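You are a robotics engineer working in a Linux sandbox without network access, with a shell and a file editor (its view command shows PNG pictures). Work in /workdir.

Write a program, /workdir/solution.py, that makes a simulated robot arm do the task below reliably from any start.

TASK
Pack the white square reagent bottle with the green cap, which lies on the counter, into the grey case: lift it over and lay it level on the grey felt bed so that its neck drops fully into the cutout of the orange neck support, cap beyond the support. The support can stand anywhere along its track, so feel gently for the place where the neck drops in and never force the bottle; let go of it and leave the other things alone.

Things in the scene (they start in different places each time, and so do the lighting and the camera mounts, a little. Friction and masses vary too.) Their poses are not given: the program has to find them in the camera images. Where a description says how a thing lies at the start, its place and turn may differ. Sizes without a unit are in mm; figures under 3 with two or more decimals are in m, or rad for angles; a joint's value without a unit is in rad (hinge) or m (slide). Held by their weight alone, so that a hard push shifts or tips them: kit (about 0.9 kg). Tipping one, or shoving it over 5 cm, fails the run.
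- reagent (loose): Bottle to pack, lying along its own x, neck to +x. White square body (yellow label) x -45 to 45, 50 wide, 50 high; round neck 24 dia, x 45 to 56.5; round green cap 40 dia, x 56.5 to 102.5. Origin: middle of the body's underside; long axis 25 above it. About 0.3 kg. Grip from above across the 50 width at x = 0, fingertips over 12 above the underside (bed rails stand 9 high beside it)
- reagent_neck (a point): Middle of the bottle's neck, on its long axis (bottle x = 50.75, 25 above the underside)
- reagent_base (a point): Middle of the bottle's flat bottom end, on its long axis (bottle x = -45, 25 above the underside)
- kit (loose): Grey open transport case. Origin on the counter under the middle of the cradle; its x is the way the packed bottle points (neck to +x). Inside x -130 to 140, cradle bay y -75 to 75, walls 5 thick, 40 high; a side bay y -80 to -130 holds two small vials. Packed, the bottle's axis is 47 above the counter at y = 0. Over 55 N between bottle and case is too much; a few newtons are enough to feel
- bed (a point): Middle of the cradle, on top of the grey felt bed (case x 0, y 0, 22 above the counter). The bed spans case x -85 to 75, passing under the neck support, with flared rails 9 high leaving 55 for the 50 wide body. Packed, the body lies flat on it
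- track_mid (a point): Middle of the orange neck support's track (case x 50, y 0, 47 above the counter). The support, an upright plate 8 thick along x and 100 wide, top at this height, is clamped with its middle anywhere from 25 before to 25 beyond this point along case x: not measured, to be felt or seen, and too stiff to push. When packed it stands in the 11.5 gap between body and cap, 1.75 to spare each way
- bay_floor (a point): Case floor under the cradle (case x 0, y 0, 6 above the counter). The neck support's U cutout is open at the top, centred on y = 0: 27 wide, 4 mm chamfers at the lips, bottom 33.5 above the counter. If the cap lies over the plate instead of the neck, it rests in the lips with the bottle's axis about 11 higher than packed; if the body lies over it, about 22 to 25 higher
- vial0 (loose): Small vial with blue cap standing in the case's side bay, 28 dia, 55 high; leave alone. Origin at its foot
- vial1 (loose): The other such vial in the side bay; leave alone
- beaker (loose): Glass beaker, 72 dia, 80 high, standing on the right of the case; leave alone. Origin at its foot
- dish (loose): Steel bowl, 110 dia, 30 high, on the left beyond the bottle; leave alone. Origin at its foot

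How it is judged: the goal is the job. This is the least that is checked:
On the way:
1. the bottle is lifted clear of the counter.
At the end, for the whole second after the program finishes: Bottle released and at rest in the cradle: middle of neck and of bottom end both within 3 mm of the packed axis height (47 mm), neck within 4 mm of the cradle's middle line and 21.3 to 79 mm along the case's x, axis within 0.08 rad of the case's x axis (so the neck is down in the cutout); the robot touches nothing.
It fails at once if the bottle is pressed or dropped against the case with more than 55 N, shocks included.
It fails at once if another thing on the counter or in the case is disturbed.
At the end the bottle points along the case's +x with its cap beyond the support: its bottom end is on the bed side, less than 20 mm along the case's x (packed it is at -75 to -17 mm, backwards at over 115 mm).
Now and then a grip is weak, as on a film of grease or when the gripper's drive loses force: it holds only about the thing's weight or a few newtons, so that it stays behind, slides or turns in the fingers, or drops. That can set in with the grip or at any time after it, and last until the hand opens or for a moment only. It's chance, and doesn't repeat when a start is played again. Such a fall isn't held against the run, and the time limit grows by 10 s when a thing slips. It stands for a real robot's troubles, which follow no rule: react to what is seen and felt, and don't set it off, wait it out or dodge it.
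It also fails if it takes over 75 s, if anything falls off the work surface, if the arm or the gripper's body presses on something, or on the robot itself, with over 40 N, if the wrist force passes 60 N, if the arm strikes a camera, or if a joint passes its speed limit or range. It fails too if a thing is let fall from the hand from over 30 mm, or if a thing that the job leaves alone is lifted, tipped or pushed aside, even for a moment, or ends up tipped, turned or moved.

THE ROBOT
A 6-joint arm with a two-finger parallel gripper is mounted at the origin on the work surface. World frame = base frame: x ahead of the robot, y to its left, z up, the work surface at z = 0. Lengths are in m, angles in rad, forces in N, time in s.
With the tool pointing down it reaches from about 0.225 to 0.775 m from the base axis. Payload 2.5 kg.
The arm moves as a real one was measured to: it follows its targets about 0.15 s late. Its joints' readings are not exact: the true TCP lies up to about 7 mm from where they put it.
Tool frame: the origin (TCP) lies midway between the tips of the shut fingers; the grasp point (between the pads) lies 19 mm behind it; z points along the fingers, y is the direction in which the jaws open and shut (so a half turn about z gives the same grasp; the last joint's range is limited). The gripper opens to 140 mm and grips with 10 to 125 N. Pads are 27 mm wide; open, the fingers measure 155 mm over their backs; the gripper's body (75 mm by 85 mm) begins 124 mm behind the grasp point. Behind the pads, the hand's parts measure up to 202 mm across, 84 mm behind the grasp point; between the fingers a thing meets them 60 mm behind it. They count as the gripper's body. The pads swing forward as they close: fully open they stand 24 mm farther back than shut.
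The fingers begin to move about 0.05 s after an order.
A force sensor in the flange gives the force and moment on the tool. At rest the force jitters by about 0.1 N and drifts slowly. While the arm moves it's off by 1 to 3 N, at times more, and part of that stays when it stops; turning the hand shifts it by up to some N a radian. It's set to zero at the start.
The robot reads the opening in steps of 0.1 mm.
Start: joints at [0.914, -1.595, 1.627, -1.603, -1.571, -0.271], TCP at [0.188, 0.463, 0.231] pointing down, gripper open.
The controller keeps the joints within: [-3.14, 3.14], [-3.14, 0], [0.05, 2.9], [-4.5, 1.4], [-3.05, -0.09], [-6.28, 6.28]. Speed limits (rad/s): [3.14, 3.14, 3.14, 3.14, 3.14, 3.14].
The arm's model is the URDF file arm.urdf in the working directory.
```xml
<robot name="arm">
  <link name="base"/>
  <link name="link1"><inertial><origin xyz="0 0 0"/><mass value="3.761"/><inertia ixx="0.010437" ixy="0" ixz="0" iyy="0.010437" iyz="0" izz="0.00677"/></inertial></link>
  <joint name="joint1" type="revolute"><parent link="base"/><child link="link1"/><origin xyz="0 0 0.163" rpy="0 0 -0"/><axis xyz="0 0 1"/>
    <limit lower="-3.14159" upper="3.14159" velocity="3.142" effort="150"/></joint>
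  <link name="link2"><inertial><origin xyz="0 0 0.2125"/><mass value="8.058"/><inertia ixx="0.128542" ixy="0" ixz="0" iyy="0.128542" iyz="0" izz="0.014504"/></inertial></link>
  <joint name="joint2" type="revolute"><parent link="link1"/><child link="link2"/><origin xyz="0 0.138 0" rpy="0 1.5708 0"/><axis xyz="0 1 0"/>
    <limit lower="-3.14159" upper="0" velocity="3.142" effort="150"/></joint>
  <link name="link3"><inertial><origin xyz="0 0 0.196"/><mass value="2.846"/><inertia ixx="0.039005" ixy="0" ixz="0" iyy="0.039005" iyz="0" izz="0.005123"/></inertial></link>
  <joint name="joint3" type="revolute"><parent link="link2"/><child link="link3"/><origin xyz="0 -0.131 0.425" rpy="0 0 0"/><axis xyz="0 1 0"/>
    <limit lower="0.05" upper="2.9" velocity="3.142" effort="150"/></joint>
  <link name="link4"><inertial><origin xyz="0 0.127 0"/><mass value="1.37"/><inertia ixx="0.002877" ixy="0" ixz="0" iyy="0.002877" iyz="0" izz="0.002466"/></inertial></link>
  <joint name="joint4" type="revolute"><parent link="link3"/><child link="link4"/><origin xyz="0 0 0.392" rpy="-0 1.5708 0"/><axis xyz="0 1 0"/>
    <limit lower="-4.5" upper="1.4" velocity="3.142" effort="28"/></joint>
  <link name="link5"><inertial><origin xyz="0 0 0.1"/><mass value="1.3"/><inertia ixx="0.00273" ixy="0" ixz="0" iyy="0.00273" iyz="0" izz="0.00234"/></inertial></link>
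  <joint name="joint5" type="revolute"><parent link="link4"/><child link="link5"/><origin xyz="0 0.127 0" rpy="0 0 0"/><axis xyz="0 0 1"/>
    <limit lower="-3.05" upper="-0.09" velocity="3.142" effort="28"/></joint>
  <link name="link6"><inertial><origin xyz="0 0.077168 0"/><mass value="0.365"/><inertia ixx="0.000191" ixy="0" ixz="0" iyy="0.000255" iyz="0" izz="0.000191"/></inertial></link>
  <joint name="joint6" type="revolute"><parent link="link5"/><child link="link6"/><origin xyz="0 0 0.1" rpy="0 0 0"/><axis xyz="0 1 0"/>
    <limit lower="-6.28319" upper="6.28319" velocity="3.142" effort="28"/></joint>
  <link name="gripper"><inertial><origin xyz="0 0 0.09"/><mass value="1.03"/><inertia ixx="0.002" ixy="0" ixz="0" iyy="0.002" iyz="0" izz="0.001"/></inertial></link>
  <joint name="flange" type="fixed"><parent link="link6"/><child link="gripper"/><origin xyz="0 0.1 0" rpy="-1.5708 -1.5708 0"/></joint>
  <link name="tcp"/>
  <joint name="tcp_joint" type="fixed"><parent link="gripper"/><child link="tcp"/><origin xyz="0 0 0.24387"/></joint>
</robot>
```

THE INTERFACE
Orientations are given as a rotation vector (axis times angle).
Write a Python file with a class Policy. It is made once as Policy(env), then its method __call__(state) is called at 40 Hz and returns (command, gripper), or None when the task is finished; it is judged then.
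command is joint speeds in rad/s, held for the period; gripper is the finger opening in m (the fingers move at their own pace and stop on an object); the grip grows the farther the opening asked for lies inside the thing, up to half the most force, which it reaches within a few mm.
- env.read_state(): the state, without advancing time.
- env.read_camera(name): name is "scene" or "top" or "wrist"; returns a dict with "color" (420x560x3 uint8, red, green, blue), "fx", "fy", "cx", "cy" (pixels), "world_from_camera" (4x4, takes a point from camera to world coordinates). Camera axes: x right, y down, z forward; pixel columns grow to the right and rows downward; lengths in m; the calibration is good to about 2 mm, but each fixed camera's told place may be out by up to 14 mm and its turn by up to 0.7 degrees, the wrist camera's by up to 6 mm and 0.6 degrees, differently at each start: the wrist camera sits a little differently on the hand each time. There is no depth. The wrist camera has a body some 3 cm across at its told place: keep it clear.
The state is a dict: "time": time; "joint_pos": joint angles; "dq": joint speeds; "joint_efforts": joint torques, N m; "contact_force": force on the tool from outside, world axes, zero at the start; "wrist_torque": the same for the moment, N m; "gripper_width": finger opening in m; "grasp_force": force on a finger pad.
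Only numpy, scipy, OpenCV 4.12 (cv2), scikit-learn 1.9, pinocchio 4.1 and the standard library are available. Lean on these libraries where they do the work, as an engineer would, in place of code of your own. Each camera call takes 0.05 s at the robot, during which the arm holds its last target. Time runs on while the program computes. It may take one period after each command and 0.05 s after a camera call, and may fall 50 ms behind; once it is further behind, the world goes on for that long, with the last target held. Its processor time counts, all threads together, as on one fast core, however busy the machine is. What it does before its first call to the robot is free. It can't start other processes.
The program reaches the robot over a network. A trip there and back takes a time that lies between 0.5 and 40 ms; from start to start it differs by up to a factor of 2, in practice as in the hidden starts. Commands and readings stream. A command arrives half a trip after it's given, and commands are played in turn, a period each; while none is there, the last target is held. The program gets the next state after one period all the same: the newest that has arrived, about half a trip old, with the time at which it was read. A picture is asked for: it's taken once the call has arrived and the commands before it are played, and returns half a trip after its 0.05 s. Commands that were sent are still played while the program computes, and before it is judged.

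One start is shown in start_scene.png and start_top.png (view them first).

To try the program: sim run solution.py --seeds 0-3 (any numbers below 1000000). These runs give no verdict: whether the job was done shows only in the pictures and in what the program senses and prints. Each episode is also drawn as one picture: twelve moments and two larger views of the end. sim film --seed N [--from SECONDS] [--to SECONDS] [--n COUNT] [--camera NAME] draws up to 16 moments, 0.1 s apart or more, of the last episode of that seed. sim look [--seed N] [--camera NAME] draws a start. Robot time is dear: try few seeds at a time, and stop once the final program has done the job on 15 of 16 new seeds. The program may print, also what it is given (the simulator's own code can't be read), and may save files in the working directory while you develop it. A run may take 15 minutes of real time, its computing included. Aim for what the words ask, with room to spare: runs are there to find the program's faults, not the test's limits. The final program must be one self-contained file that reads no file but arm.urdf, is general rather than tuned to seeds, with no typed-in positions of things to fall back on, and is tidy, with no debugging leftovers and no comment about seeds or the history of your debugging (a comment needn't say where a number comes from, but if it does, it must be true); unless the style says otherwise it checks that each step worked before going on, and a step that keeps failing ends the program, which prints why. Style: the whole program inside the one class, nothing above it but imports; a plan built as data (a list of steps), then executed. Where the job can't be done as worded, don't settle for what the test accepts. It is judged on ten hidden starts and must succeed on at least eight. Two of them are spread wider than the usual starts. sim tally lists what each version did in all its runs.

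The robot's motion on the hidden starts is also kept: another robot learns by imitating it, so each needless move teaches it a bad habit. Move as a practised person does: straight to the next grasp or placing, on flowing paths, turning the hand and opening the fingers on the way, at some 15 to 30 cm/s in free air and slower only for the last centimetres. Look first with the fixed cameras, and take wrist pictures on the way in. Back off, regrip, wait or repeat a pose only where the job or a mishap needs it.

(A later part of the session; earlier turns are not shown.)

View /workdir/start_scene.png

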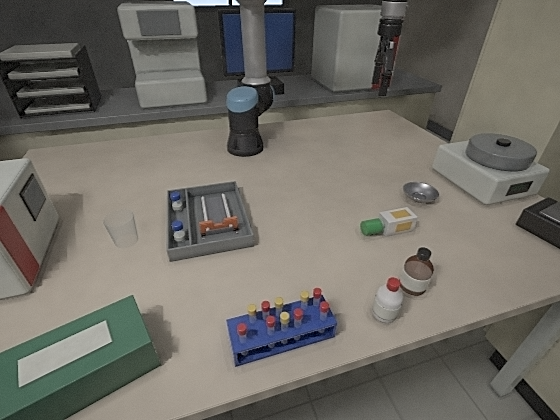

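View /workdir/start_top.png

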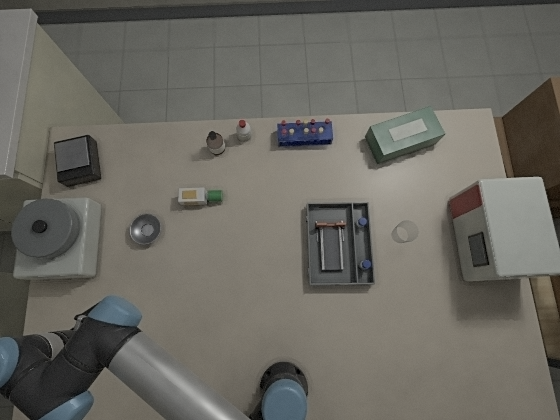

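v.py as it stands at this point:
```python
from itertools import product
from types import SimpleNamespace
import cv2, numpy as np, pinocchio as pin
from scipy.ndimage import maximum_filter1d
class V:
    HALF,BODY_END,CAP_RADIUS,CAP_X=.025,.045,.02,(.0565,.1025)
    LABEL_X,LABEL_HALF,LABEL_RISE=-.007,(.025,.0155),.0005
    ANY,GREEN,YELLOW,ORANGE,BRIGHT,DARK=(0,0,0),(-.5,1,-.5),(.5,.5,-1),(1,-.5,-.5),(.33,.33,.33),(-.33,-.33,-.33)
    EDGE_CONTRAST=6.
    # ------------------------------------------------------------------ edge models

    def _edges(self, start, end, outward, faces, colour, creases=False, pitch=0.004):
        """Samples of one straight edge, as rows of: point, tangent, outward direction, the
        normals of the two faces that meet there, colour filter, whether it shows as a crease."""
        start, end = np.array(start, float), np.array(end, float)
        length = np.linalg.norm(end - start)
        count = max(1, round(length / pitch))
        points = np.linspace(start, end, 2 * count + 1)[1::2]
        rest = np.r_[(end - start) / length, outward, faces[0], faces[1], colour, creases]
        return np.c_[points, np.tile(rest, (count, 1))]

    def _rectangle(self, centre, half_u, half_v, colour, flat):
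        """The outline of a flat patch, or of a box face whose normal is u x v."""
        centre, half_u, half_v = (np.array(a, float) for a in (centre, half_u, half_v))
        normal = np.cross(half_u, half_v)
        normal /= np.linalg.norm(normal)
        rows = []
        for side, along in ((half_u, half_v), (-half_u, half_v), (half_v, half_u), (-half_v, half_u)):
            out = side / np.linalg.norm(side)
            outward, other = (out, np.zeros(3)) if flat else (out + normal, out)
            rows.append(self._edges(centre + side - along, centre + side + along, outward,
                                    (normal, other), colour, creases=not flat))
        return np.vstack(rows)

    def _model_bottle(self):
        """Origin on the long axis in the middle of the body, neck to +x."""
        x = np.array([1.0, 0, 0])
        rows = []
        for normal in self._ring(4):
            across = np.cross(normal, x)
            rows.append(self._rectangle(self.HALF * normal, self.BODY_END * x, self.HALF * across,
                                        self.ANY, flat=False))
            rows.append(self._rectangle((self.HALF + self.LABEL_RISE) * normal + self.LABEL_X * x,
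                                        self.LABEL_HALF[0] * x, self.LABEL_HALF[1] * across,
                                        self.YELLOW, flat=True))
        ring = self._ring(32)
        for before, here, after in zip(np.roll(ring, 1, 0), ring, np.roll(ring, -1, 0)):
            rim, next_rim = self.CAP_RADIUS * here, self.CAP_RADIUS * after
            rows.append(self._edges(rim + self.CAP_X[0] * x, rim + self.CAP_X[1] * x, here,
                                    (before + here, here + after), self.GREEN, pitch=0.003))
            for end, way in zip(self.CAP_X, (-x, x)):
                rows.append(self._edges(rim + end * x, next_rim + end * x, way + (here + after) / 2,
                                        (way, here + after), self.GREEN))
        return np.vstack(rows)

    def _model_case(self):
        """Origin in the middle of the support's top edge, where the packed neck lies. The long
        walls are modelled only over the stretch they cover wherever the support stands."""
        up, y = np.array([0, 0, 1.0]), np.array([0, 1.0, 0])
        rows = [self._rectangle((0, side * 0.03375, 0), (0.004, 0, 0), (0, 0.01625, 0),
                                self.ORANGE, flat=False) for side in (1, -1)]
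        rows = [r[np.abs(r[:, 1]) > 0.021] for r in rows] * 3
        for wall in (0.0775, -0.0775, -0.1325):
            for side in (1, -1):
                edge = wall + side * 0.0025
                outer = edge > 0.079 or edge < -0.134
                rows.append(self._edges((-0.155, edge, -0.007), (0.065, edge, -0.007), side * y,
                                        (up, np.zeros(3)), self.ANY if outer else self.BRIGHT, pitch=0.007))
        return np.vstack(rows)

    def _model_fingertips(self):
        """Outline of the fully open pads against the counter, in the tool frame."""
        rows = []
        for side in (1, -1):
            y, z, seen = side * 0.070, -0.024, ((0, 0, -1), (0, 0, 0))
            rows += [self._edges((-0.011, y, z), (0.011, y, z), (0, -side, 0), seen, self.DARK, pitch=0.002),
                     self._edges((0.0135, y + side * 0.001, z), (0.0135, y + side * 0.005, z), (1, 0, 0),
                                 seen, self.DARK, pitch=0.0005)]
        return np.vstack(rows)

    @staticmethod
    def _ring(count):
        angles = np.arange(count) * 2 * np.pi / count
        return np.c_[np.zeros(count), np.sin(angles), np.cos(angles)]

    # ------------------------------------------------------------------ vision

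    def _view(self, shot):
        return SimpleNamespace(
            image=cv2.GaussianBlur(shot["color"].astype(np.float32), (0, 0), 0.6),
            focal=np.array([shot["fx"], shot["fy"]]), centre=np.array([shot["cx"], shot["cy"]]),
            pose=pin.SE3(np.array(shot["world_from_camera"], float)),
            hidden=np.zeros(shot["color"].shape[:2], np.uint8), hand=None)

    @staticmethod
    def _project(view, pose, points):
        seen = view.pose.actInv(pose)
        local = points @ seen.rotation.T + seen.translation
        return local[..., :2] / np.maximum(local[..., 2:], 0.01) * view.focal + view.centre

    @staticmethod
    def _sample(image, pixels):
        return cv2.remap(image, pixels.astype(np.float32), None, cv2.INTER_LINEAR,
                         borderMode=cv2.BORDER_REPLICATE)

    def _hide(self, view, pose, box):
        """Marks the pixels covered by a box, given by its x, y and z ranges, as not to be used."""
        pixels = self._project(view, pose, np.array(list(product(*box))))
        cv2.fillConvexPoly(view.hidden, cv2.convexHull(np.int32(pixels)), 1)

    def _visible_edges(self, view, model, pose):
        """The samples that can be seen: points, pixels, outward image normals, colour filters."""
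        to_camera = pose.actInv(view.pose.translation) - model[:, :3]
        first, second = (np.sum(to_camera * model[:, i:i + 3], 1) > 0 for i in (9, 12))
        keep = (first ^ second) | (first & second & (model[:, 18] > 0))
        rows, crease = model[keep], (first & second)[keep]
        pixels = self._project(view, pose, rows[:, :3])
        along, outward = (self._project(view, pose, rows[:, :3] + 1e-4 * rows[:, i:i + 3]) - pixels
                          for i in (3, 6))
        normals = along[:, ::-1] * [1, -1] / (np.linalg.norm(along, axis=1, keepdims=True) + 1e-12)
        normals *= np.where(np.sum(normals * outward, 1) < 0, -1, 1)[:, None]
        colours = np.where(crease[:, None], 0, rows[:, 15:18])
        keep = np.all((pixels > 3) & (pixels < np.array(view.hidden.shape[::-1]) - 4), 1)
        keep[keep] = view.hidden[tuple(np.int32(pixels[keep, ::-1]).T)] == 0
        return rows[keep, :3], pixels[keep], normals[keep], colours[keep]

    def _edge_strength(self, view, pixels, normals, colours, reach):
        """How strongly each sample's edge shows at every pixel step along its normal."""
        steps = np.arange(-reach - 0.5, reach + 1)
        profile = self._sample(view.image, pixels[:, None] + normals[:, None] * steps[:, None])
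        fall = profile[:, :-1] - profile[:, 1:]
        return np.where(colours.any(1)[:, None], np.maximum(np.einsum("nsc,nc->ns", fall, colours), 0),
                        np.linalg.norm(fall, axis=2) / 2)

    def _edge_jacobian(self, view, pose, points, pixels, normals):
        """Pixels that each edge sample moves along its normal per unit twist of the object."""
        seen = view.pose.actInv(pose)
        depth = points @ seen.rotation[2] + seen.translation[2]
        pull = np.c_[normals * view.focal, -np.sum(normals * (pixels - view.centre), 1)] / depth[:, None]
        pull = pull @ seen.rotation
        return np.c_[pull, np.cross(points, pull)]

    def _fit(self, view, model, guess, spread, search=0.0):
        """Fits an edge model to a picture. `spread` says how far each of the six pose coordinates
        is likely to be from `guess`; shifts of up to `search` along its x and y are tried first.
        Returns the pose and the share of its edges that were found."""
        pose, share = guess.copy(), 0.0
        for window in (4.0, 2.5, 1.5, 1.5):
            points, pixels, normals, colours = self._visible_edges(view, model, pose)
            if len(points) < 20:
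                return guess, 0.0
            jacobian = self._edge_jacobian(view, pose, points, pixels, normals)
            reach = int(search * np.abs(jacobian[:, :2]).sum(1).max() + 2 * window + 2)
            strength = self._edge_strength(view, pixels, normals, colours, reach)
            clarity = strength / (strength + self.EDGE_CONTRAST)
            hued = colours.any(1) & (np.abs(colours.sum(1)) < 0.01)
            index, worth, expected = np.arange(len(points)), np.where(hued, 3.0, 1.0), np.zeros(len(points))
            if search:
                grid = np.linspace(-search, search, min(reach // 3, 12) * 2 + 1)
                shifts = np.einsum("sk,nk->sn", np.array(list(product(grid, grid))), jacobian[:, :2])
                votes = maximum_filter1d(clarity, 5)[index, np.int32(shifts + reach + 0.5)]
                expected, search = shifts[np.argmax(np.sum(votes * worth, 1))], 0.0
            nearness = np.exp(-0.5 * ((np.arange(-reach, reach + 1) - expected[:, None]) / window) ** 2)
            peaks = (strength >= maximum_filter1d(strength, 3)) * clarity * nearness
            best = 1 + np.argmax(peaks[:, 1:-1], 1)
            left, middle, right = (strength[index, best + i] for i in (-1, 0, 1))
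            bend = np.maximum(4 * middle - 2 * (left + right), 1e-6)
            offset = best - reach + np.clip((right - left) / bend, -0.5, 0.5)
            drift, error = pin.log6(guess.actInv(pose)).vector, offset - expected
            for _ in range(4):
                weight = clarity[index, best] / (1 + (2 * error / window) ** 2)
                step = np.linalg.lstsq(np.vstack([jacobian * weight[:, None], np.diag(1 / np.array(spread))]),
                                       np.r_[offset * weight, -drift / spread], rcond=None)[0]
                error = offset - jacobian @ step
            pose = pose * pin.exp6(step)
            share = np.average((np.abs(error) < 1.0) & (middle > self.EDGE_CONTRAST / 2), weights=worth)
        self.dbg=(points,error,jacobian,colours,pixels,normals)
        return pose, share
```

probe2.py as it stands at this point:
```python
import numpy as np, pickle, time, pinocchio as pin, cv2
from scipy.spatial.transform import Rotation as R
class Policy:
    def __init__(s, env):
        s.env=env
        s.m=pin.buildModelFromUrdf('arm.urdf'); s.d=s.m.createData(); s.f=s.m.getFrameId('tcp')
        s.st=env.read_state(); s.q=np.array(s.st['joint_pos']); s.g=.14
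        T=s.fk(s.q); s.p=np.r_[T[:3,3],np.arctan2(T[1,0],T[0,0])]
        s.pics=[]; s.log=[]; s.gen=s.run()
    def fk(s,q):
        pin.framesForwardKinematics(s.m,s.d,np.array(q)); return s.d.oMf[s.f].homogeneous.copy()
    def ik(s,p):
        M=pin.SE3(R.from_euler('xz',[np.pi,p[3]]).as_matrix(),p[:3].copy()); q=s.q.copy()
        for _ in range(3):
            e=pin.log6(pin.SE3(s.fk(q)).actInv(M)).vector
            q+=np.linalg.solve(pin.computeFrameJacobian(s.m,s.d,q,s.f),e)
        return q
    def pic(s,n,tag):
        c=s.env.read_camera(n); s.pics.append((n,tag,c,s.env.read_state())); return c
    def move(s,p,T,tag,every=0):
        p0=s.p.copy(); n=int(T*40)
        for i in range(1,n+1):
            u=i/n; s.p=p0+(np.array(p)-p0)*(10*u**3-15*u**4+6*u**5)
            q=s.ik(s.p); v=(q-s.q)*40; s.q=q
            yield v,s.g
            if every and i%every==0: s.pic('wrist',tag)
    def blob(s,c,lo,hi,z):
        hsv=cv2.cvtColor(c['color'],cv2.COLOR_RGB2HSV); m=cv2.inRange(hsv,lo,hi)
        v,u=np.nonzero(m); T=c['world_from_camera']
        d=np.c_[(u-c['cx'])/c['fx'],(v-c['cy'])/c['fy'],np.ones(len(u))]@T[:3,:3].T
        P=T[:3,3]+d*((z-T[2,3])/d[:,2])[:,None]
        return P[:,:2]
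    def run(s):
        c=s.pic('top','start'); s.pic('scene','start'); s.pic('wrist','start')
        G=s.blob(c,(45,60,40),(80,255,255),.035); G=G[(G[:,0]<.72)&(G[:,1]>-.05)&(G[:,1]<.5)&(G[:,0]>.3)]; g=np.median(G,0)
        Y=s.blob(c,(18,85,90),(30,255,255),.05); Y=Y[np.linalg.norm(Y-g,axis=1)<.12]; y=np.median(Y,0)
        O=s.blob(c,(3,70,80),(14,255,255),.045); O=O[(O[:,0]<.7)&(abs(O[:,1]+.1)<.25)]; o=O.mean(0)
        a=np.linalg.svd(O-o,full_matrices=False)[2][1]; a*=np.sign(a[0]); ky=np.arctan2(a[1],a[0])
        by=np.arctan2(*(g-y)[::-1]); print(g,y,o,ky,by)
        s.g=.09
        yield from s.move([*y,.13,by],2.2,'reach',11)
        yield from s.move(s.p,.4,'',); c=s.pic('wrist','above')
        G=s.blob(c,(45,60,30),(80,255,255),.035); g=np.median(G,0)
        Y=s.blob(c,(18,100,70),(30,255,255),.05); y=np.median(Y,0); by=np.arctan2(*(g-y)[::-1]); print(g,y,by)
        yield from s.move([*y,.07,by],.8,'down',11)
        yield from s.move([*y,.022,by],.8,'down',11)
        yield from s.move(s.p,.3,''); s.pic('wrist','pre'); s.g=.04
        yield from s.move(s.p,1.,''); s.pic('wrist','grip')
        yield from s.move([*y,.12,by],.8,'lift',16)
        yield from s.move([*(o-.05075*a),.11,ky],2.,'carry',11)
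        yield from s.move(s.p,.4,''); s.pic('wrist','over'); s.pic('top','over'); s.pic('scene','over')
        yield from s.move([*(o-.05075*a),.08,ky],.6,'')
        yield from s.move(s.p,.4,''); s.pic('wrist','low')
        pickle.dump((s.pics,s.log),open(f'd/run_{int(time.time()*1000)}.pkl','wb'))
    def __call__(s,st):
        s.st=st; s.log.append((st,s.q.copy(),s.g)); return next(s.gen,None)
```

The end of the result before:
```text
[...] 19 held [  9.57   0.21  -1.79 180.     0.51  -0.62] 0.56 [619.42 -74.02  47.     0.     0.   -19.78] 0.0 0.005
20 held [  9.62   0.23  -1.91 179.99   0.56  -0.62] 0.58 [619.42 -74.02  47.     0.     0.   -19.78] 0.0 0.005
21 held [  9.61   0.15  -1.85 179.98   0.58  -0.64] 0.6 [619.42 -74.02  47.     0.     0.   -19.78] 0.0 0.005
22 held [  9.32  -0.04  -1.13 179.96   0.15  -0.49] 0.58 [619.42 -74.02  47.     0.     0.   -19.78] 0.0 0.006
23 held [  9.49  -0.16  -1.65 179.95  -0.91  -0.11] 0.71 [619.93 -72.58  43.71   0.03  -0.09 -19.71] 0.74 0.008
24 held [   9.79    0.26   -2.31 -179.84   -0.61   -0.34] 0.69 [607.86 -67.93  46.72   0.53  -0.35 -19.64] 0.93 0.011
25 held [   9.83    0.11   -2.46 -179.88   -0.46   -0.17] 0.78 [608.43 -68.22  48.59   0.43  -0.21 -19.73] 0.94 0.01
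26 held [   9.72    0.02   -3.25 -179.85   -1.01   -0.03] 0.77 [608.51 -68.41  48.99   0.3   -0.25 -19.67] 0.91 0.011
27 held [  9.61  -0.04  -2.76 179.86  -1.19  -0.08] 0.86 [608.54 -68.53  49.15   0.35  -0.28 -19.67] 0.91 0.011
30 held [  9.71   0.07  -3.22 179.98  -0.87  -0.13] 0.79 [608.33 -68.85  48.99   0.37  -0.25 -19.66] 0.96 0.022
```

```bash
cd /workdir; python - <<'E'
s=open('vis.txt').read()
s=s.replace("votes = maximum_filter1d(clarity, 5)[","votes = gaussian_filter1d(maximum_filter1d(clarity ** 2, 2 * (reach // 30) + 1), 1.0)[")
s=s.replace("for window in (4.0, 2.5, 1.5, 1.5):","for window in (3.0, 2.0, 1.5, 1.2):")
s=s.replace("strength = self._edge_strength(view, pixels, normals, colours, reach)","strength = self._edge_strength(view, pixels, normals, colours, reach, window<1.6)")
s=s.replace("colours, reach):","colours, reach, sharp=False):")
a=s.index("        return np.where(colours.any(1)[:, None]"); b=s.index("    def _edge_jacobian")
s=s[:a]+'''        plain = np.linalg.norm(fall, axis=2) / 2
        filtered = np.maximum(np.einsum("nsc,nc->ns", fall, colours), 0)
        if sharp:
            filtered = plain * filtered / (filtered + 2)
        return np.where(colours.any(1)[:, None], filtered, plain)

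'''+s[b:]
open('vis.txt','w').write(s)
E
sed -i 's/import maximum_filter1d/import maximum_filter1d,gaussian_filter1d/' head.txt; sed -i 's/n,c,3)/n,c,3,True)/' t2.py
cat head.txt vis.txt > v.py; python t2.py 2>/dev/null| cut -c1-170
```

```text
fing [-2.53 -3.98 -1.85  0.    0.   -0.33] 1.0
top [548.01 272.65  25.     0.     0.    29.89] 0.8
top [ 552.24 -147.2    47.      0.     -0.     17.96] 0.7777777777777778
6 [561.71 258.5   19.47   0.    -0.    28.98] 0.59 [ 35.83 269.62 173.34 180.    -0.02  24.56] 0.008
7 [561.11 259.14  20.89  -0.    -0.    28.89] 0.52 [ 49.9  171.02 148.73 180.    -0.01  15.98] 0.007
8 [561.07 259.09  19.7   -0.     0.    28.94] 0.56 [ 39.    87.68 129.31 180.    -0.     8.28] 0.007
lab [ 1.54 -0.38 -0.18  0.1 ] cap [ 1.73 -0.82 -0.12 -1.18] body [ 0.21  0.12 -0.07 -0.03] 9 [560.36 259.68  21.64   0.     0.    29.12] 0.58 [  20.52   36.05  113.84 -18
lab [ 1.1  -0.47 -0.08  0.12] cap [ 1.29 -0.61 -0.12 -1.1 ] body [-0.01  0.09 -0.01 -0.04] 10 [560.55 260.02  22.85  -0.    -0.    29.13] 0.64 [ 11.85  17.93 107.56 180. 
lab [ 1.15 -0.28 -0.72  0.07] cap [ 1.29 -0.64 -0.15 -1.06] body [-0.08  0.1  -0.01 -0.05] 11 [560.54 259.99  22.69  -0.    -0.    29.2 ] 0.61 [ 10.87  16.32 107.31 180. 
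lab [ 1.38 -0.33 -0.09  0.07] cap [ 1.33 -0.8  -0.15 -1.07] body [-0.04  0.14 -0.02 -0.04] 12 [560.42 259.94  22.65  -0.    -0.    29.22] 0.6 [  10.39   15.53  104.14 -17
lab [ 0.92 -0.03 -0.29  0.02] cap [ 1.33 -0.37 -0.04 -0.98] body [-0.01  0.27 -0.17 -0.09] 13 [560.6  259.8   22.64  -0.    -0.    29.25] 0.62 [   8.99    9.53   76.2  -1
lab [ 0.9   0.02 -0.11  0.03] cap [ 1.3  -0.59 -0.06 -0.88] body [-0.18  0.49 -0.06 -0.05] 14 [560.68 259.63  22.87  -0.    -0.    29.26] 0.62 [   7.6     3.3    44.68 -1
lab [ 0.66  0.31 -0.09  0.01] cap [ 1.15 -0.34 -0.09 -0.78] body [-0.1   0.79 -0.01 -0.06] 15 [560.8  259.54  22.73  -0.     0.    29.36] 0.59 [   7.65    3.41   21.53 -1
lab [ 1.06 -0.09 -0.27 -0.04] cap [ 0.79 -0.6  -0.01 -0.9 ] body [ 0.35  0.31 -0.12 -0.06] 16 [560.68 259.22  23.41   0.    -0.    29.31] 0.53 [  7.52   3.67  -1.36 180. 
lab [ 0.74 -0.4  -0.02 -0.53] cap [ 0.56 -0.07 -0.05 -1.28] body [-0.6  -0.05 -0.05  0.02] 17 [560.25 262.84  25.14  -0.     0.    29.27] 0.6 [   8.56    0.21   -2.58 -17
18 held [  8.53  -0.03  -2.02 179.9   -0.55   1.34] 0.71 [ 552.24 -147.2    47.      0.     -0.     17.96] 0.0 0.005
19 held [   8.52   -0.1    -1.92 -179.94   -0.65    1.28] 0.83 [ 552.24 -147.2    47.      0.     -0.     17.96] 0.0 0.006
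20 held [   8.51   -0.12   -1.88 -179.93   -0.63    1.28] 0.82 [ 552.24 -147.2    47.      0.     -0.     17.96] 0.0 0.006
21 held [   8.49   -0.11   -1.83 -179.94   -0.63    1.27] 0.83 [ 556.29 -159.8    52.4    -0.01   -0.01   17.6 ] 0.9 0.007
22 held [   8.45   -0.13   -1.78 -179.92   -0.87    1.3 ] 0.83 [ 568.37 -161.62   48.41    0.03   -0.     17.78] 0.93 0.008
23 held [   8.49   -0.11   -2.01 -179.91   -0.83    1.29] 0.84 [ 551.69 -108.19   49.67   -0.17    0.04   17.79] 0.44 0.009
24 held [   8.58   -0.05   -2.31 -179.95   -0.87    1.3 ] 0.89 [ 569.59 -165.34   48.52    0.23   -0.25   17.86] 0.94 0.011
25 held [  8.3   -0.08  -1.98 179.93  -0.35   1.39] 0.76 [ 569.98 -166.24   48.59    0.02   -0.15   17.79] 0.99 0.01
26 held [  8.49  -0.05  -2.75 179.86   0.31   1.27] 0.7 [ 570.19 -166.2    49.94    0.04   -0.08   17.75] 0.98 0.01
27 held [   8.29   -0.01   -2.24 -179.98    0.22    1.2 ] 0.8 [ 570.18 -166.44   49.47   -0.01   -0.23   17.89] 0.99 0.011
30 held [   8.39   -0.     -2.51 -179.99    0.32    1.24] 0.81 [ 569.99 -166.58   49.56    0.03   -0.25   17.9 ] 0.96 0.029
fing [-3.26  1.42 -3.03  0.    0.   -0.48] 1.0
top [536.53 309.58  25.    -0.     0.   -52.23] 0.8269841269841269
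top [619.33 -74.1   47.     0.     0.   -19.82] 0.6798941798941799
6 [526.04 313.63  20.85   0.01  -0.   -52.15] 0.69 [158.37 162.42 171.97 179.99   0.01  73.43] 0.008
7 [526.59 314.29  22.9   -0.     0.   -52.02] 0.69 [134.08  43.58 146.73 179.99   0.    45.22] 0.007
8 [527.35 314.37  23.46  -0.    -0.   -52.08] 0.73 [ 65.11  -6.45 125.54 180.     0.    20.45] 0.006
lab [ 0.97 -0.03 -0.05 -0.2 ] cap [ 0.8  -0.08 -0.03 -0.86] body [-0.07  0.92 -0.09 -0.15] 9 [527.61 314.44  22.3   -0.    -0.   -52.  ] 0.84 [  15.55   -4.26  113.17 -18
lab [ 0.91  0.21 -0.02 -0.17] cap [ 0.92 -0.18 -0.09 -0.77] body [-0.09  1.09 -0.03 -0.11] 10 [527.63 314.65  21.3   -0.    -0.   -51.93] 0.8 [  -1.16    3.32  109.12 -18
lab [ 0.99  0.   -0.05 -0.19] cap [ 0.86 -0.19 -0.11 -1.46] body [-0.09  0.8  -0.08 -0.13] 11 [527.6  314.54  22.28  -0.    -0.   -51.98] 0.79 [ -2.53   4.36 107.71 180. 
lab [ 0.96  0.07 -0.01 -0.24] cap [ 0.9  -0.14 -0.13 -0.88] body [-0.12  0.89 -0.08 -0.12] 12 [527.42 314.58  21.86  -0.    -0.   -51.92] 0.79 [ -2.03   4.31 104.49 179.9
lab [ 0.8   0.41 -0.03 -0.17] cap [ 0.95 -0.06 -0.08 -0.6 ] body [-0.12  1.15 -0.04 -0.1 ] 13 [527.36 314.34  21.23   0.    -0.   -51.84] 0.76 [  3.22   2.14  77.61 179.9
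lab [ 0.87  0.07  0.02 -0.51] cap [ 1.09 -0.37 -0.08 -0.75] body [-0.09  0.86 -0.02 -0.26] 14 [527.09 313.86  22.58   0.    -0.   -51.72] 0.7 [  8.9    0.25  44.97 179.98
lab [ 0.83  0.44  0.03 -0.37] cap [ 1.31 -0.28 -0.07 -0.62] body [-0.1   1.04 -0.01 -0.2 ] 15 [526.96 313.74  21.94  -0.    -0.   -51.67] 0.69 [  8.93   0.43  23.18 179.9
lab [ 1.12 -0.01  0.01 -0.5 ] cap [ 1.27 -0.52 -0.1  -0.54] body [-0.04  0.57 -0.02 -0.4 ] 16 [526.79 313.49  23.     0.    -0.   -51.63] 0.72 [   9.07    0.57   -0.95 -1
lab [ 1.13 -0.49 -0.17 -0.53] cap [ 0.62 -0.15 -0.15 -0.69] body [-0.26  0.11 -0.55 -0.02] 17 [527.6  313.5   24.56   0.    -0.   -52.01] 0.68 [  9.5    0.2   -2.18 179.9
18 held [  9.6    0.15  -1.84 179.94   0.62  -0.29] 0.73 [619.33 -74.1   47.     0.     0.   -19.82] 0.0 0.005
19 held [   9.32   -0.01   -1.08 -179.99    0.47   -0.36] 0.65 [619.33 -74.1   47.     0.     0.   -19.82] 0.0 0.005
20 held [   9.32   -0.02   -1.04 -179.99    0.39   -0.29] 0.65 [619.33 -74.1   47.     0.     0.   -19.82] 0.0 0.005
21 held [   9.32   -0.1    -1.14 -179.94    0.38   -0.38] 0.68 [619.33 -74.1   47.     0.     0.   -19.82] 0.0 0.005
22 held [  9.14  -0.23  -0.66 179.95   0.01  -0.09] 0.65 [620.35 -71.23  46.13   0.    -0.   -19.64] 0.73 0.007
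23 held [  9.78  -0.15  -2.08 179.88  -1.35   0.05] 0.83 [619.89 -72.55  43.73   0.03  -0.08 -19.71] 0.74 0.008
24 held [   9.89    0.1    -2.61 -179.95   -0.7     0.12] 0.88 [607.77 -67.82  46.84   0.54  -0.2  -19.72] 0.93 0.011
25 held [   9.74   -0.07   -3.61 -179.86    0.03    0.05] 0.74 [608.52 -68.15  48.44   0.31  -0.2  -19.71] 0.94 0.01
26 held [   9.67   -0.08   -3.29 -179.76   -0.23    0.07] 0.85 [608.55 -68.42  48.94   0.28  -0.23 -19.66] 0.91 0.011
27 held [   9.49   -0.16   -2.78 -179.99   -0.65    0.01] 0.71 [608.57 -68.51  49.1    0.3   -0.25 -19.67] 0.91 0.011
30 held [   9.62   -0.08   -3.27 -179.99   -0.03    0.03] 0.78 [608.36 -68.85  48.96   0.37  -0.23 -19.64] 0.96 0.028
```

```bash
cd /workdir; cat > top.txt <<'E'
from itertools import product
from types import SimpleNamespace

import cv2
import numpy as np
import pinocchio as pin
from scipy.interpolate import CubicHermiteSpline
from scipy.ndimage import gaussian_filter1d, maximum_filter1d


class Policy:
    """Packs the reagent bottle into its case.

    The fixed cameras give a rough pose of bottle and case. The bottle is gripped with the wrist
    camera over its cap, so that one picture shows both the held neck and the support; edge models
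    fitted to it line the two up, and the last centimetres are lowered by feel.

    A hand pose is written x, y, z, roll, pitch, yaw, with the angles of the bottle it would hold.
    """

    class Setback(Exception):
        """A step did not work out; `resume` names the step to go on from, if not the plan's."""

        def __init__(self, reason, resume=None):
            super().__init__(reason)
            self.resume = resume

    PERIOD = 0.025
    X, Y, Z, ROLL, PITCH, YAW = range(6)
    SIDEWAYS = (0, 1, 3, 4, 5)
    TOOL_DOWN = pin.SE3(np.diag([1.0, -1.0, -1.0]), np.zeros(3))

    # Bottle, about the middle of its body; the label and the cap as they show in pictures.
    HALF, BODY_END, NECK_X, CAP_X, CAP_RADIUS = 0.025, 0.045, 0.05075, (0.0565, 0.1025), 0.0197
    LABEL_X, LABEL_HALF, LABEL_RISE = -0.0065, (0.0253, 0.0153), 0.0005
    PACKED_HEIGHT = 0.047

    # Colour filters that are higher on the inner side of an edge; ANY takes every contrast.
    ANY, BRIGHT, DARK = (0, 0, 0), (0.33, 0.33, 0.33), (-0.33, -0.33, -0.33)
    GREEN, YELLOW, ORANGE = (-0.5, 1, -0.5), (0.5, 0.5, -1), (1, -0.5, -0.5)
    EDGE_CONTRAST, GOOD_FIT = 6.0, 0.6

    # How far a pose may be from its guess: x, y, z, then turns about them.
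    ON_COUNTER = (0.02, 0.02, 1e-4, 1e-4, 1e-4, 0.2)
    LEVEL = (0.02, 0.02, 0.01, 0.005, 0.005, 0.1)
    IN_HAND = (0.01, 0.003, 0.01, 0.005, 0.1, 0.02)
    FREE = (0.02, 0.02, 0.02, 0.2, 0.2, 0.2)

    OPEN, SHUT = 0.074, 0.035
    GRIP_DEPTH = 0.007          # TCP below the bottle's axis
    CARRY_HEIGHT = 0.098        # of the bottle's axis above the counter
    ENTRY_HEIGHT = 0.032        # of the neck above its packed place, just clear of the support
    TRAVEL_SPEED, TURN_SPEED, JOINT_SPEED = 0.21, 1.35, 2.7
    FEEL_SPEED, LANDING_SPEED, TOUCH_FORCE = 0.02, 0.009, 4.0
    MAX_SETBACKS, TIME_LIMIT = 4, 73.0

    def __init__(self, env):
        cv2.setNumThreads(1)
        self.env = env
        self.arm = pin.buildModelFromUrdf("arm.urdf")
        self.arm_data = self.arm.createData()
        self.tcp = self.arm.getFrameId("tcp")
        self.bottle_edges, self.case_edges = self._model_bottle(), self._model_case()
        self.fingertip_edges = self._model_fingertips()

        # name, action, the step to go on from when it fails
        self.plan = [
            ("survey", self._survey, "survey"),
            ("reach", self._reach, "search"),
            ("grip", self._grip, "search"),
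            ("lift", self._lift, "set down"),
            ("carry", self._carry, "set down"),
            ("seat", self._seat, "set down"),
            ("release", self._release, "release"),
            ("inspect", self._inspect, "search"),
        ]
        # Steps run only after a mishap; the plan then goes on from "reach".
        self.recovery = [
            ("set down", self._set_down, "search"),
            ("search", self._search, "search"),
        ]

        self.state = env.read_state()
        self.joints = np.array(self.state["joint_pos"], float)
        self.target = self._coordinates(self._hand(self.joints))
        self.paths = [(None, 0.0, 0.0)] * 6
        self.goal, self.velocity, self.clock = self.target.copy(), np.zeros(6), 0.0
        self.opening = self.state["gripper_width"]
        self.told_mount = self.mount = None     # wrist camera on the hand
        self.bottle = self.case = None          # in the world
        self.held = None                        # bottle in the hand
        self.pickup = None                      # where the bottle first lay
        self.grip_force = 0.0
        self.commands = self._execute()

    def __call__(self, state):
        self.state = state
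        if state["time"] > self.TIME_LIMIT:
            print("Giving up: out of time.")
            return None
        return next(self.commands, None)

    def _execute(self):
        steps = self.plan + self.recovery
        names = [name for name, _, _ in steps]
        setbacks, index = dict.fromkeys(names, 0), 0
        while True:
            name, action, fallback = steps[index]
            try:
                yield from action()
            except self.Setback as setback:
                print(f"{self.state['time']:.1f} s, {name}: {setback}")
                yield from self._halt()
                setbacks[name] += 1
                if setbacks[name] > self.MAX_SETBACKS:
                    print(f"Giving up: step '{name}' keeps failing.")
                    return
                index = names.index(setback.resume or fallback)
                continue
            if index == len(self.plan) - 1:
                print("The bottle is packed.")
                return
            index = index + 1 if index + 1 < len(steps) else names.index("reach")

    # ------------------------------------------------------------------ steps

    def _survey(self):
        """Finds bottle and case with the fixed cameras, and the wrist camera's seat on the hand."""
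        for camera in ("top", "scene"):
            if self.bottle is None or self.case is None:
                view = self._view(self.env.read_camera(camera))
                if self.bottle is None:
                    self.bottle = self.pickup = self._find_bottle(view, [self.HALF], [0.0], self.ON_COUNTER)
                if self.case is None:
                    self.case = self._find_case(view)
        if self.bottle is None or self.case is None:
            raise self.Setback(f"cannot see the {'bottle' if self.bottle is None else 'case'}")
        view, hand = self._view(self.env.read_camera("wrist")), self._hand(self.state["joint_pos"])
        seen, share = self._fit(view, self.fingertip_edges, hand, (0.005, 0.005, 0.005, 1e-4, 1e-4, 0.01), 0.01)
        self.told_mount = hand.actInv(view.pose)
        self.mount = seen.actInv(view.pose) if share > self.GOOD_FIT else self.told_mount
        yield from ()

    def _reach(self):
        """One sweep down around the bottle, corrected twice from the wrist camera."""
        self.opening = self.OPEN
        grasp = self._grasp_pose()
        grasp[self.YAW] = self._shortest_turns(grasp)
        duration = self._travel_time(grasp)
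        self._aim(grasp, duration, self.SIDEWAYS)
        self._aim(min(grasp[self.Z] + 0.1, max(self.target[self.Z], grasp[self.Z] + 0.06)), duration, [self.Z])
        yield from self._until(lambda: self._near_goal(0.075, 0.5))
        if not self._track_bottle(0.035):
            yield from self._until(lambda: self._near_goal(0.005, 0.05))
            if not self._track_bottle(0.035):
                raise self.Setback("the bottle is not where it was expected")
        grasp = self._grasp_pose()
        duration = max(self._time_left(), self._travel_time(grasp))
        self._aim(grasp, duration, self.SIDEWAYS)
        self._aim(grasp, duration + 0.65, [self.Z])
        yield from self._until(lambda: self._time_left(self.SIDEWAYS) == 0)
        if self._track_bottle(0.006):
            self._aim(self._grasp_pose(), 0.35, self.SIDEWAYS)
            self._aim(self._grasp_pose(), self._time_left(), [self.Z])
        rest = self.state["contact_force"][2]
        while not self._arrived(0.004):
            yield self._advance()
            if self.state["contact_force"][2] - rest > 10:
                self._hold_here()
                raise self.Setback("the fingers met something on the way down")

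    def _grip(self):
        self.opening = self.SHUT
        yield from self._until(lambda: self.state["grasp_force"] > 30 or self.state["gripper_width"] < 0.04, 0.8)
        yield from self._wait(0.05)
        if not 0.044 < self.state["gripper_width"] < 0.054:
            raise self.Setback("the fingers did not close on the bottle's body")
        self.grip_force = self.state["grasp_force"]
        self.held = self._hand().actInv(self.bottle)
        self.held.translation[1] = 0.0

    def _lift(self):
        """Starts upwards and returns once the bottle is seen to have come along."""
        start = self.target[self.Z]
        self._aim(max(start + 0.04, self.CARRY_HEIGHT - self.GRIP_DEPTH), 0.7, [self.Z])
        yield from self._until(lambda: self.target[self.Z] > start + 0.035, watch=True)
        self._check_hold(self._wrist_view())

    def _carry(self):
        """Swings over to the case and sinks to just above the support."""
        entry = self._packing_pose(self.ENTRY_HEIGHT)
        entry[self.YAW] = self._shortest_turns(entry)
        self._aim(entry, self._travel_time(entry), self.SIDEWAYS)
        yield from self._until(lambda: self._near_goal(0.085, 0.5), watch=True)
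        if not self._track_case(0.04):
            yield from self._until(lambda: self._near_goal(0.02, 0.1), watch=True)
            if not self._track_case(0.04):
                raise self.Setback("the support is not where it was expected")
        entry = self._packing_pose(self.ENTRY_HEIGHT)
        duration = max(self._time_left(), self._travel_time(entry))
        self._aim(entry, duration, self.SIDEWAYS)
        self._aim(entry, duration + 0.2, [self.Z])
        yield from self._until(lambda: self._time_left(self.SIDEWAYS) == 0, watch=True)

    def _seat(self):
        """Lowers the neck into the cutout. The height of an early touch tells whether the body or
        the cap came down on the support, and so which way along the track to try next."""
        shift, stride, last_way = 0.0, 0.002, 0
        for _ in range(8):
            if not self._track_case(0.006):
                raise self.Setback("lost sight of the support")
            packed = self._packing_pose(0.0, shift)
            off = np.linalg.norm(packed[:2] - self.target[:2])
            self._aim(packed, max(0.25, self._travel_time(packed, shortest=0.0), off / 0.02), self.SIDEWAYS)
            if off > 0.003:
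                yield from self._until(lambda: self._time_left(self.SIDEWAYS) < 0.2, watch=True)
            yield from self._feel_down(packed[self.Z])
            height = self._hand().translation[2] - packed[self.Z]
            if height < 0.0045:
                return
            way = 1 if height < 0.017 else -1
            print(f"The {'cap' if way > 0 else 'body'} touched {height * 1000:.0f} mm up; feeling on.")
            stride = stride / 2 if way == -last_way else stride
            shift, last_way = shift + way * stride, way
            self._aim(self.target[self.Z] + 0.005, 0.3, [self.Z])
            yield from self._until(lambda: self._arrived(0.001), watch=True)
        raise self.Setback("the neck does not drop into the cutout")

    def _release(self):
        self.opening, self.bottle, self.held = self.OPEN, self._hand() * self.held, None
        yield from self._until(lambda: self.state["gripper_width"] > 0.06, 1.5)
        if self.state["gripper_width"] < 0.055:
            raise self.Setback("the fingers do not open")

    def _inspect(self):
        """Withdraws, and checks on the way that the bottle lies packed."""
        self._aim(self.target[self.Z] + 0.07, 0.65, [self.Z])
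        yield from self._until(lambda: self._time_left() == 0)
        view = self._wrist_view()
        bottle, share = self._fit(view, self.bottle_edges, self.bottle, self.IN_HAND, 0.004)
        if share < self.GOOD_FIT or not self._is_packed(view, bottle):
            raise self.Setback("the bottle does not lie packed")

    def _set_down(self):
        raise self.Setback("todo")
        yield

    def _search(self):
        raise self.Setback("todo")
        yield

    # ------------------------------------------------------------------ where the hand should be

    def _grasp_pose(self):
        grasp = self._coordinates(self.bottle * self.TOOL_DOWN * pin.SE3(np.eye(3), np.array([0, 0, self.GRIP_DEPTH])),
                                  self.goal[self.YAW])
        return self._level_if_nearly(grasp)

    def _packing_pose(self, height, shift=0.0):
        """Hand pose that puts the held neck `height` above the support, `shift` along the track."""
        pose = self._coordinates(self.case * self.held.inverse(), self.goal[self.YAW])
        pose = self._level_if_nearly(pose)
        pose[:3] = 0.0
        neck = (self._tool(pose) * self.held).act(np.array([self.NECK_X, 0, 0]))
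        pose[:3] = self.case.act(np.array([shift, 0, height])) - neck
        return pose

    @staticmethod
    def _level_if_nearly(pose):
        """Tilts too small to be told from the error of a fit are taken as none."""
        pose[3:5] = np.where(np.abs(pose[3:5]) < 0.035, 0.0, np.clip(pose[3:5], -0.6, 0.6))
        return pose

    def _shortest_turns(self, pose):
        """The winding of the pose's yaw that needs the least turning, on to the case included,
        while the last joint stays in its range."""
        def in_range(place, yaw):
            swing = np.arctan2(place[1], place[0]) - np.arctan2(self.target[1], self.target[0])
            return abs(self.joints[5] + swing - (yaw - self.target[self.YAW])) < 5.9

        case_yaw = pin.rpy.matrixToRpy(self.case.rotation)[2]
        windings = 2 * np.pi * np.arange(-2, 3)
        return min((abs(first - self.target[self.YAW]) + 1.01 * abs(second - first), first)
                   for first, second in product(pose[self.YAW] + windings, case_yaw + windings)
                   if in_range(pose, first) and in_range(self.case.translation, second))[1]

    # ------------------------------------------------------------------ motion

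    def _hand(self, joints=None):
        joints = self.state["joint_pos"] if joints is None else joints
        pin.framesForwardKinematics(self.arm, self.arm_data, np.asarray(joints, float))
        return self.arm_data.oMf[self.tcp].copy()

    def _tool(self, pose):
        return pin.SE3(pin.rpy.rpyToMatrix(pose[3:]), pose[:3]) * self.TOOL_DOWN

    def _coordinates(self, tool, near_yaw=0.0):
        pose = np.r_[tool.translation, pin.rpy.matrixToRpy((tool * self.TOOL_DOWN).rotation)]
        pose[self.YAW] += 2 * np.pi * round((near_yaw - pose[self.YAW]) / (2 * np.pi))
        return pose

    def _aim(self, goal, duration, axes=range(6)):
        """Bends the motion of some axes, without a jump in speed, to come to rest at `goal`."""
        goal, duration = np.broadcast_to(goal, 6), max(duration, 2 * self.PERIOD)
        for axis in axes:
            path = CubicHermiteSpline([0, duration], [self.target[axis], goal[axis]], [self.velocity[axis], 0])
            self.paths[axis], self.goal[axis] = (path, self.clock, self.clock + duration), goal[axis]

    def _advance(self):
        """The command for the next period."""
        self.clock += self.PERIOD
        target = np.array([path(self.clock - start) if self.clock < end else goal
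                           for (path, start, end), goal in zip(self.paths, self.goal)], float)
        self.velocity, self.target = (target - self.target) / self.PERIOD, target
        tool, joints = self._tool(target), self.joints.copy()
        for _ in range(2):
            error = pin.log6(self._hand(joints).actInv(tool)).vector
            jacobian = pin.computeFrameJacobian(self.arm, self.arm_data, joints, self.tcp)
            joints += np.linalg.solve(jacobian.T @ jacobian + 1e-5 * np.eye(6), jacobian.T @ error)
        joints = np.clip(joints, self.arm.lowerPositionLimit + 0.02, self.arm.upperPositionLimit - 0.02)
        speeds = (joints - self.joints) / self.PERIOD
        speeds /= max(1.0, np.abs(speeds).max() / self.JOINT_SPEED)
        self.joints += speeds * self.PERIOD
        return speeds, self.opening

    def _travel_time(self, pose, shortest=0.5):
        step = pose - self.target
        distance, turn = np.linalg.norm(step[:2]), np.abs(step[3:]).max()
        return max(shortest, distance / self.TRAVEL_SPEED, np.sqrt(5 * distance),
                   turn / self.TURN_SPEED, np.sqrt(turn))

    def _time_left(self, axes=range(6)):
        return max(0.0, *(self.paths[axis][2] - self.clock for axis in axes))

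    def _near_goal(self, distance, turn):
        gap = self.goal - self._coordinates(self._hand(), self.target[self.YAW])
        return np.linalg.norm(gap[:2]) < distance and abs(gap[self.YAW]) < turn

    def _arrived(self, tolerance):
        close = np.linalg.norm(self.goal[:3] - self._hand().translation) < tolerance
        return self._time_left() == 0 and (close or self.clock > max(end for _, _, end in self.paths) + 0.6)

    def _until(self, done, timeout=6.0, watch=False):
        """Keeps moving until `done()`; with `watch`, minding that the bottle stays in the fingers."""
        deadline = self.clock + timeout
        while not done() and self.clock < deadline:
            yield self._advance()
            if watch:
                self._check_grip()

    def _wait(self, duration):
        yield from self._until(lambda: False, duration - 1e-6)

    def _halt(self):
        duration = 0.25 if self.velocity.any() else 0.0
        self._aim(self.target + self.velocity * duration / 2, duration)
        yield from self._until(lambda: self._arrived(0.003))

    def _hold_here(self):
        """Gives up the way by which the target runs ahead of the arm, to press no further."""
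        self.target[self.Z] = self._hand().translation[2]
        self.goal, self.velocity = self.target.copy(), np.zeros(6)
        self.paths = [(None, 0.0, self.clock)] * 6

    def _feel_down(self, expected):
        """Lowers the held bottle until it rests on something, or a little past `expected`."""
        forces = [self.state["contact_force"][2]]
        floor = expected - 0.005
        while self._hand().translation[2] > floor + 0.0005:
            speed = self.FEEL_SPEED if self.target[self.Z] > expected + 0.002 else self.LANDING_SPEED
            self.goal[self.Z] = max(floor - 0.001, self.target[self.Z] - speed * self.PERIOD)
            self.paths[self.Z] = (None, 0.0, self.clock)
            yield self._advance()
            self._check_grip()
            forces.append(self.state["contact_force"][2])
            if np.mean(forces[-2:]) - np.median(forces[-40:]) > self.TOUCH_FORCE:
                break
        self._hold_here()

    # ------------------------------------------------------------------ keeping track

    def _check_grip(self):
        if self.state["gripper_width"] < 0.043:
            raise self.Setback("the bottle has left the fingers", "search")

    def _wrist_view(self):
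        view = self._view(self.env.read_camera("wrist"))
        view.hand = view.pose * self.told_mount.inverse()
        view.pose = view.hand * self.mount
        half = self.state["gripper_width"] / 2
        for side in (1, -1):
            self._hide(view, view.hand, ((-0.015, 0.015), (side * (half - 0.001), side * (half + 0.01)), (-0.07, 0)))
            self._hide(view, view.hand, ((-0.02, 0.02), (side * (half - 0.002), side * (half + 0.045)), (-0.15, -0.065)))
        return view

    def _hide_bottle(self, view, bottle):
        self._hide(view, bottle, ((-0.047, 0.047), (-0.027, 0.027), (-0.025, 0.027)))
        self._hide(view, bottle, ((0.045, 0.105), (-0.022, 0.022), (-0.01, 0.015)))

    def _track_bottle(self, search):
        spread = self.LEVEL if self.bottle.rotation[2, 2] > 0.999 else self.FREE
        bottle, share = self._fit(self._wrist_view(), self.bottle_edges, self.bottle, spread, search)
        if share > self.GOOD_FIT:
            self.bottle = bottle
        return share > self.GOOD_FIT

    def _check_hold(self, view):
        """Measures the bottle's place in the hand, which must be much as it was."""
        bottle, share = self._fit(view, self.bottle_edges, view.hand * self.held, self.IN_HAND, 0.004)
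        held = view.hand.actInv(bottle)
        slip = pin.log6(self.held.actInv(held))
        if share < self.GOOD_FIT or np.linalg.norm(slip.linear) > 0.008 or abs(slip.angular[1]) > 0.06:
            raise self.Setback("the bottle has slipped in the fingers")
        self.held = held

    def _track_case(self, search):
        view = self._wrist_view()
        self._check_hold(view)
        self._hide_bottle(view, view.hand * self.held)
        case, share = self._fit(view, self.case_edges, self.case, self.LEVEL, search)
        if share > self.GOOD_FIT:
            self.case = case
        return share > self.GOOD_FIT

    def _is_packed(self, view, bottle):
        self._hide_bottle(view, bottle)
        case, share = self._fit(view, self.case_edges, self.case, self.LEVEL, 0.006)
        if share > self.GOOD_FIT:
            self.case = case
        lying = self.case.actInv(bottle)
        neck = lying.act(np.array([self.NECK_X, 0, 0]))
        return np.all(np.abs(neck) < (0.004, 0.004, 0.006)) and lying.rotation[0, 0] > np.cos(0.07)

    # ------------------------------------------------------------------ finding things afresh

    @staticmethod
    def _hue_mask(view, weights, least):
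        return np.uint8(view.image @ np.float32(weights) > least * view.image.sum(2) + 2)

    @staticmethod
    def _on_plane(view, pixels, height):
        rays = np.c_[(pixels - view.centre) / view.focal, np.ones(len(pixels))] @ view.pose.rotation.T
        eye = view.pose.translation
        return eye + rays * ((height - eye[2]) / np.minimum(rays[:, 2:], -1e-3))

    def _blobs(self, view, mask, height, areas):
        """Pixels of the blobs that lie within the arm's reach and have an area in the given range."""
        _, labels, stats, centres = cv2.connectedComponentsWithStats(mask)
        places = self._on_plane(view, centres[1:], height)
        area = stats[1:, cv2.CC_STAT_AREA] * (np.linalg.norm(places - view.pose.translation, axis=1) / view.focal[0]) ** 2
        reach = np.linalg.norm(places[:, :2], axis=1)
        likely = (area > areas[0]) & (area < areas[1]) & (reach > 0.18) & (reach < 0.88)
        return [np.argwhere(labels == 1 + i)[:, ::-1] for i in np.flatnonzero(likely)]

    def _best_fit(self, view, model, guesses, spread, search):
        best, best_share = None, self.GOOD_FIT
        for guess in guesses:
            pose, _ = self._fit(view, model, guess, spread, search)
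            pose, share = self._fit(view, model, pose, spread)
            if share > best_share:
                best, best_share = pose, share
            if share > 0.8:
                break
        return best

    def _find_bottle(self, view, heights, pitches, spread):
        """Tries poses about each cap-sized green blob, first those that put the label on yellow."""
        green = self._hue_mask(view, (-1, 1, 0), 0.06) & self._hue_mask(view, (0, 1, -1), 0.03)
        yellow = self._hue_mask(view, (0, 1, -1), 0.085) & self._hue_mask(view, (1, -0.9, 0), 0.0)
        to_outline = cv2.distanceTransform(1 - cv2.morphologyEx(yellow, cv2.MORPH_GRADIENT, np.ones((2, 2))),
                                           cv2.DIST_L2, 3)
        cap = np.array([np.mean(self.CAP_X), 0, 0])
        label = self.bottle_edges[self.bottle_edges[:, 2] > self.HALF + self.LABEL_RISE / 2, :3] - cap
        turns = np.array([pin.rpy.rpyToMatrix(0.0, pitch, yaw)
                          for pitch in pitches for yaw in np.radians(np.arange(0, 360, 5))])
        guesses = []
        for blob, height in product(self._blobs(view, green, heights[0], (0.0006, 0.005)), heights):
            place = self._on_plane(view, blob.mean(0)[None], height)[0]
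            pixels = self._project(view, pin.SE3.Identity(), place + label @ turns.transpose(0, 2, 1))
            misfit = self._sample(to_outline, pixels).mean(1)
            guesses += [(misfit[i], pin.SE3(turns[i], place - turns[i] @ cap)) for i in np.argsort(misfit)[:4]]
        guesses.sort(key=lambda guess: guess[0])
        return self._best_fit(view, self.bottle_edges, [pose for _, pose in guesses[:10]], spread, 0.008)

    def _find_case(self, view):
        """Tries both ways round at each orange bar of about the support's length."""
        orange = self._hue_mask(view, (1, -1, 0), 0.05) & self._hue_mask(view, (1, -2, 1), -0.01)
        guesses = []
        for blob in self._blobs(view, cv2.dilate(orange, np.ones((3, 3))), self.PACKED_HEIGHT, (0.0006, 0.007)):
            points = np.float32(self._on_plane(view, blob, self.PACKED_HEIGHT - 0.005)[:, :2])
            if 0.08 < max(cv2.minAreaRect(points)[1]) < 0.14:
                middle, (_, across) = cv2.PCACompute(points, None)
                guesses += [pin.SE3(pin.rpy.rpyToMatrix(0.0, 0.0, np.arctan2(*(way * across[::-1]).tolist())),
                                    np.r_[middle[0].tolist(), self.PACKED_HEIGHT]) for way in (1, -1)]
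        return self._best_fit(view, self.case_edges, guesses, self.ON_COUNTER, 0.012)

E
python - <<'E'
s=open('vis.txt').read().replace("        self.dbg=(points,error,jacobian,colours,pixels,normals)\n","").replace("np.abs(error) < 1.0","np.abs(error) < 1.3")
open('solution.py','w').write(open('top.txt').read()+s)
E
cat > devtail.txt <<'E'

import pickle, time, os
Base=Policy
def P6(p): return np.round(np.r_[p.translation*1e3,np.degrees(pin.rpy.matrixToRpy(p.rotation))],1).tolist()
class Rec:
    def __init__(s,env): s.env=env; s.pics=[]
    def read_state(s): return s.env.read_state()
    def read_camera(s,n):
        c=s.env.read_camera(n); s.pics.append((n,'%.1f'%s.p.state['time'],c,s.p.state)); return c
class Policy(Base):
    def __init__(s,env):
        s.rec=Rec(env); s.rec.p=s; s.log=[]; s.fits=[]; s.notes=[]
        super().__init__(s.rec)
    def _fit(s,view,model,guess,spread,search=0.):
        p,sh=super()._fit(view,model,guess,spread,search)
        k='B' if model is s.bottle_edges else 'K' if model is s.case_edges else 'F'
        s.fits.append((len(s.rec.pics)-1,k,p.homogeneous.copy(),sh,view.pose.homogeneous.copy(),None if view.hand is None else view.hand.homogeneous.copy(),s.state['time']))
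        return p,sh
    def __call__(s,st):
        try: r=super().__call__(st)
        except Exception:
            s.dump(); raise
        s.log.append((st,s.target.copy(),s.opening))
        if r is None or len(s.log)%600==0 or (os.path.exists('DUMP') and len(s.log)%40==0): s.dump()
        if r is None:
            q=s.case.actInv(s.fits and pin.SE3([f for f in s.fits if f[1]=='B'][-1][2]))
            print('neck in case',np.round(q.act(np.array([s.NECK_X,0,0]))*1e3,1),P6(q)[3:],'shares',' '.join(f'{f[1]}{f[3]*100:.0f}' for f in s.fits[:40]),s.name)
        return r
    def dump(s):
        if not hasattr(s,'name'): s.name=f'd/run_{int(time.time()*1000)}.pkl'
        pickle.dump((s.rec.pics,s.log,s.fits),open(s.name,'wb'))
E
cat > off.py <<'E'
import pickle,glob,numpy as np,cv2,time,pinocchio as pin
from solution import Policy
np.set_printoptions(precision=2,suppress=True,linewidth=200)
def P6(p): return None if p is None else np.r_[p.translation*1e3,np.degrees(pin.rpy.matrixToRpy(p.rotation))]
class E:
    def read_state(s): return dict(time=0,joint_pos=np.array([0.913692,-1.5945,1.627212,-1.6035,-1.5708,-0.271308]),gripper_width=.14)
p=Policy(E())
if __name__=='__main__':
  for f in sorted(glob.glob('d/run_*')):
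    P=pickle.load(open(f,'rb'))[0]
    for n,_,c,_ in P[:2]:
        if n=='wrist': continue
        t=time.process_time(); v=p._view(c); b=p._find_bottle(v,[.025],[0.],p.ON_COUNTER); k=p._find_case(v); print(n,P6(b),P6(k),round(time.process_time()-t,3))
E
python off.py
```

```text
top [548.07 272.69  25.     0.     0.    29.92] [ 552.2  -147.23   47.      0.     -0.     17.97] 0.05
scene None [ 577.5  -169.4    47.     -0.      0.     18.15] 0.069
top [536.52 309.64  25.    -0.     0.   -52.1 ] [619.34 -74.11  47.     0.     0.   -19.82] 0.047
scene [502.29 324.18  25.     0.     0.   -52.29] [583.05 -69.57  47.     0.    -0.   -19.56] 0.044
```

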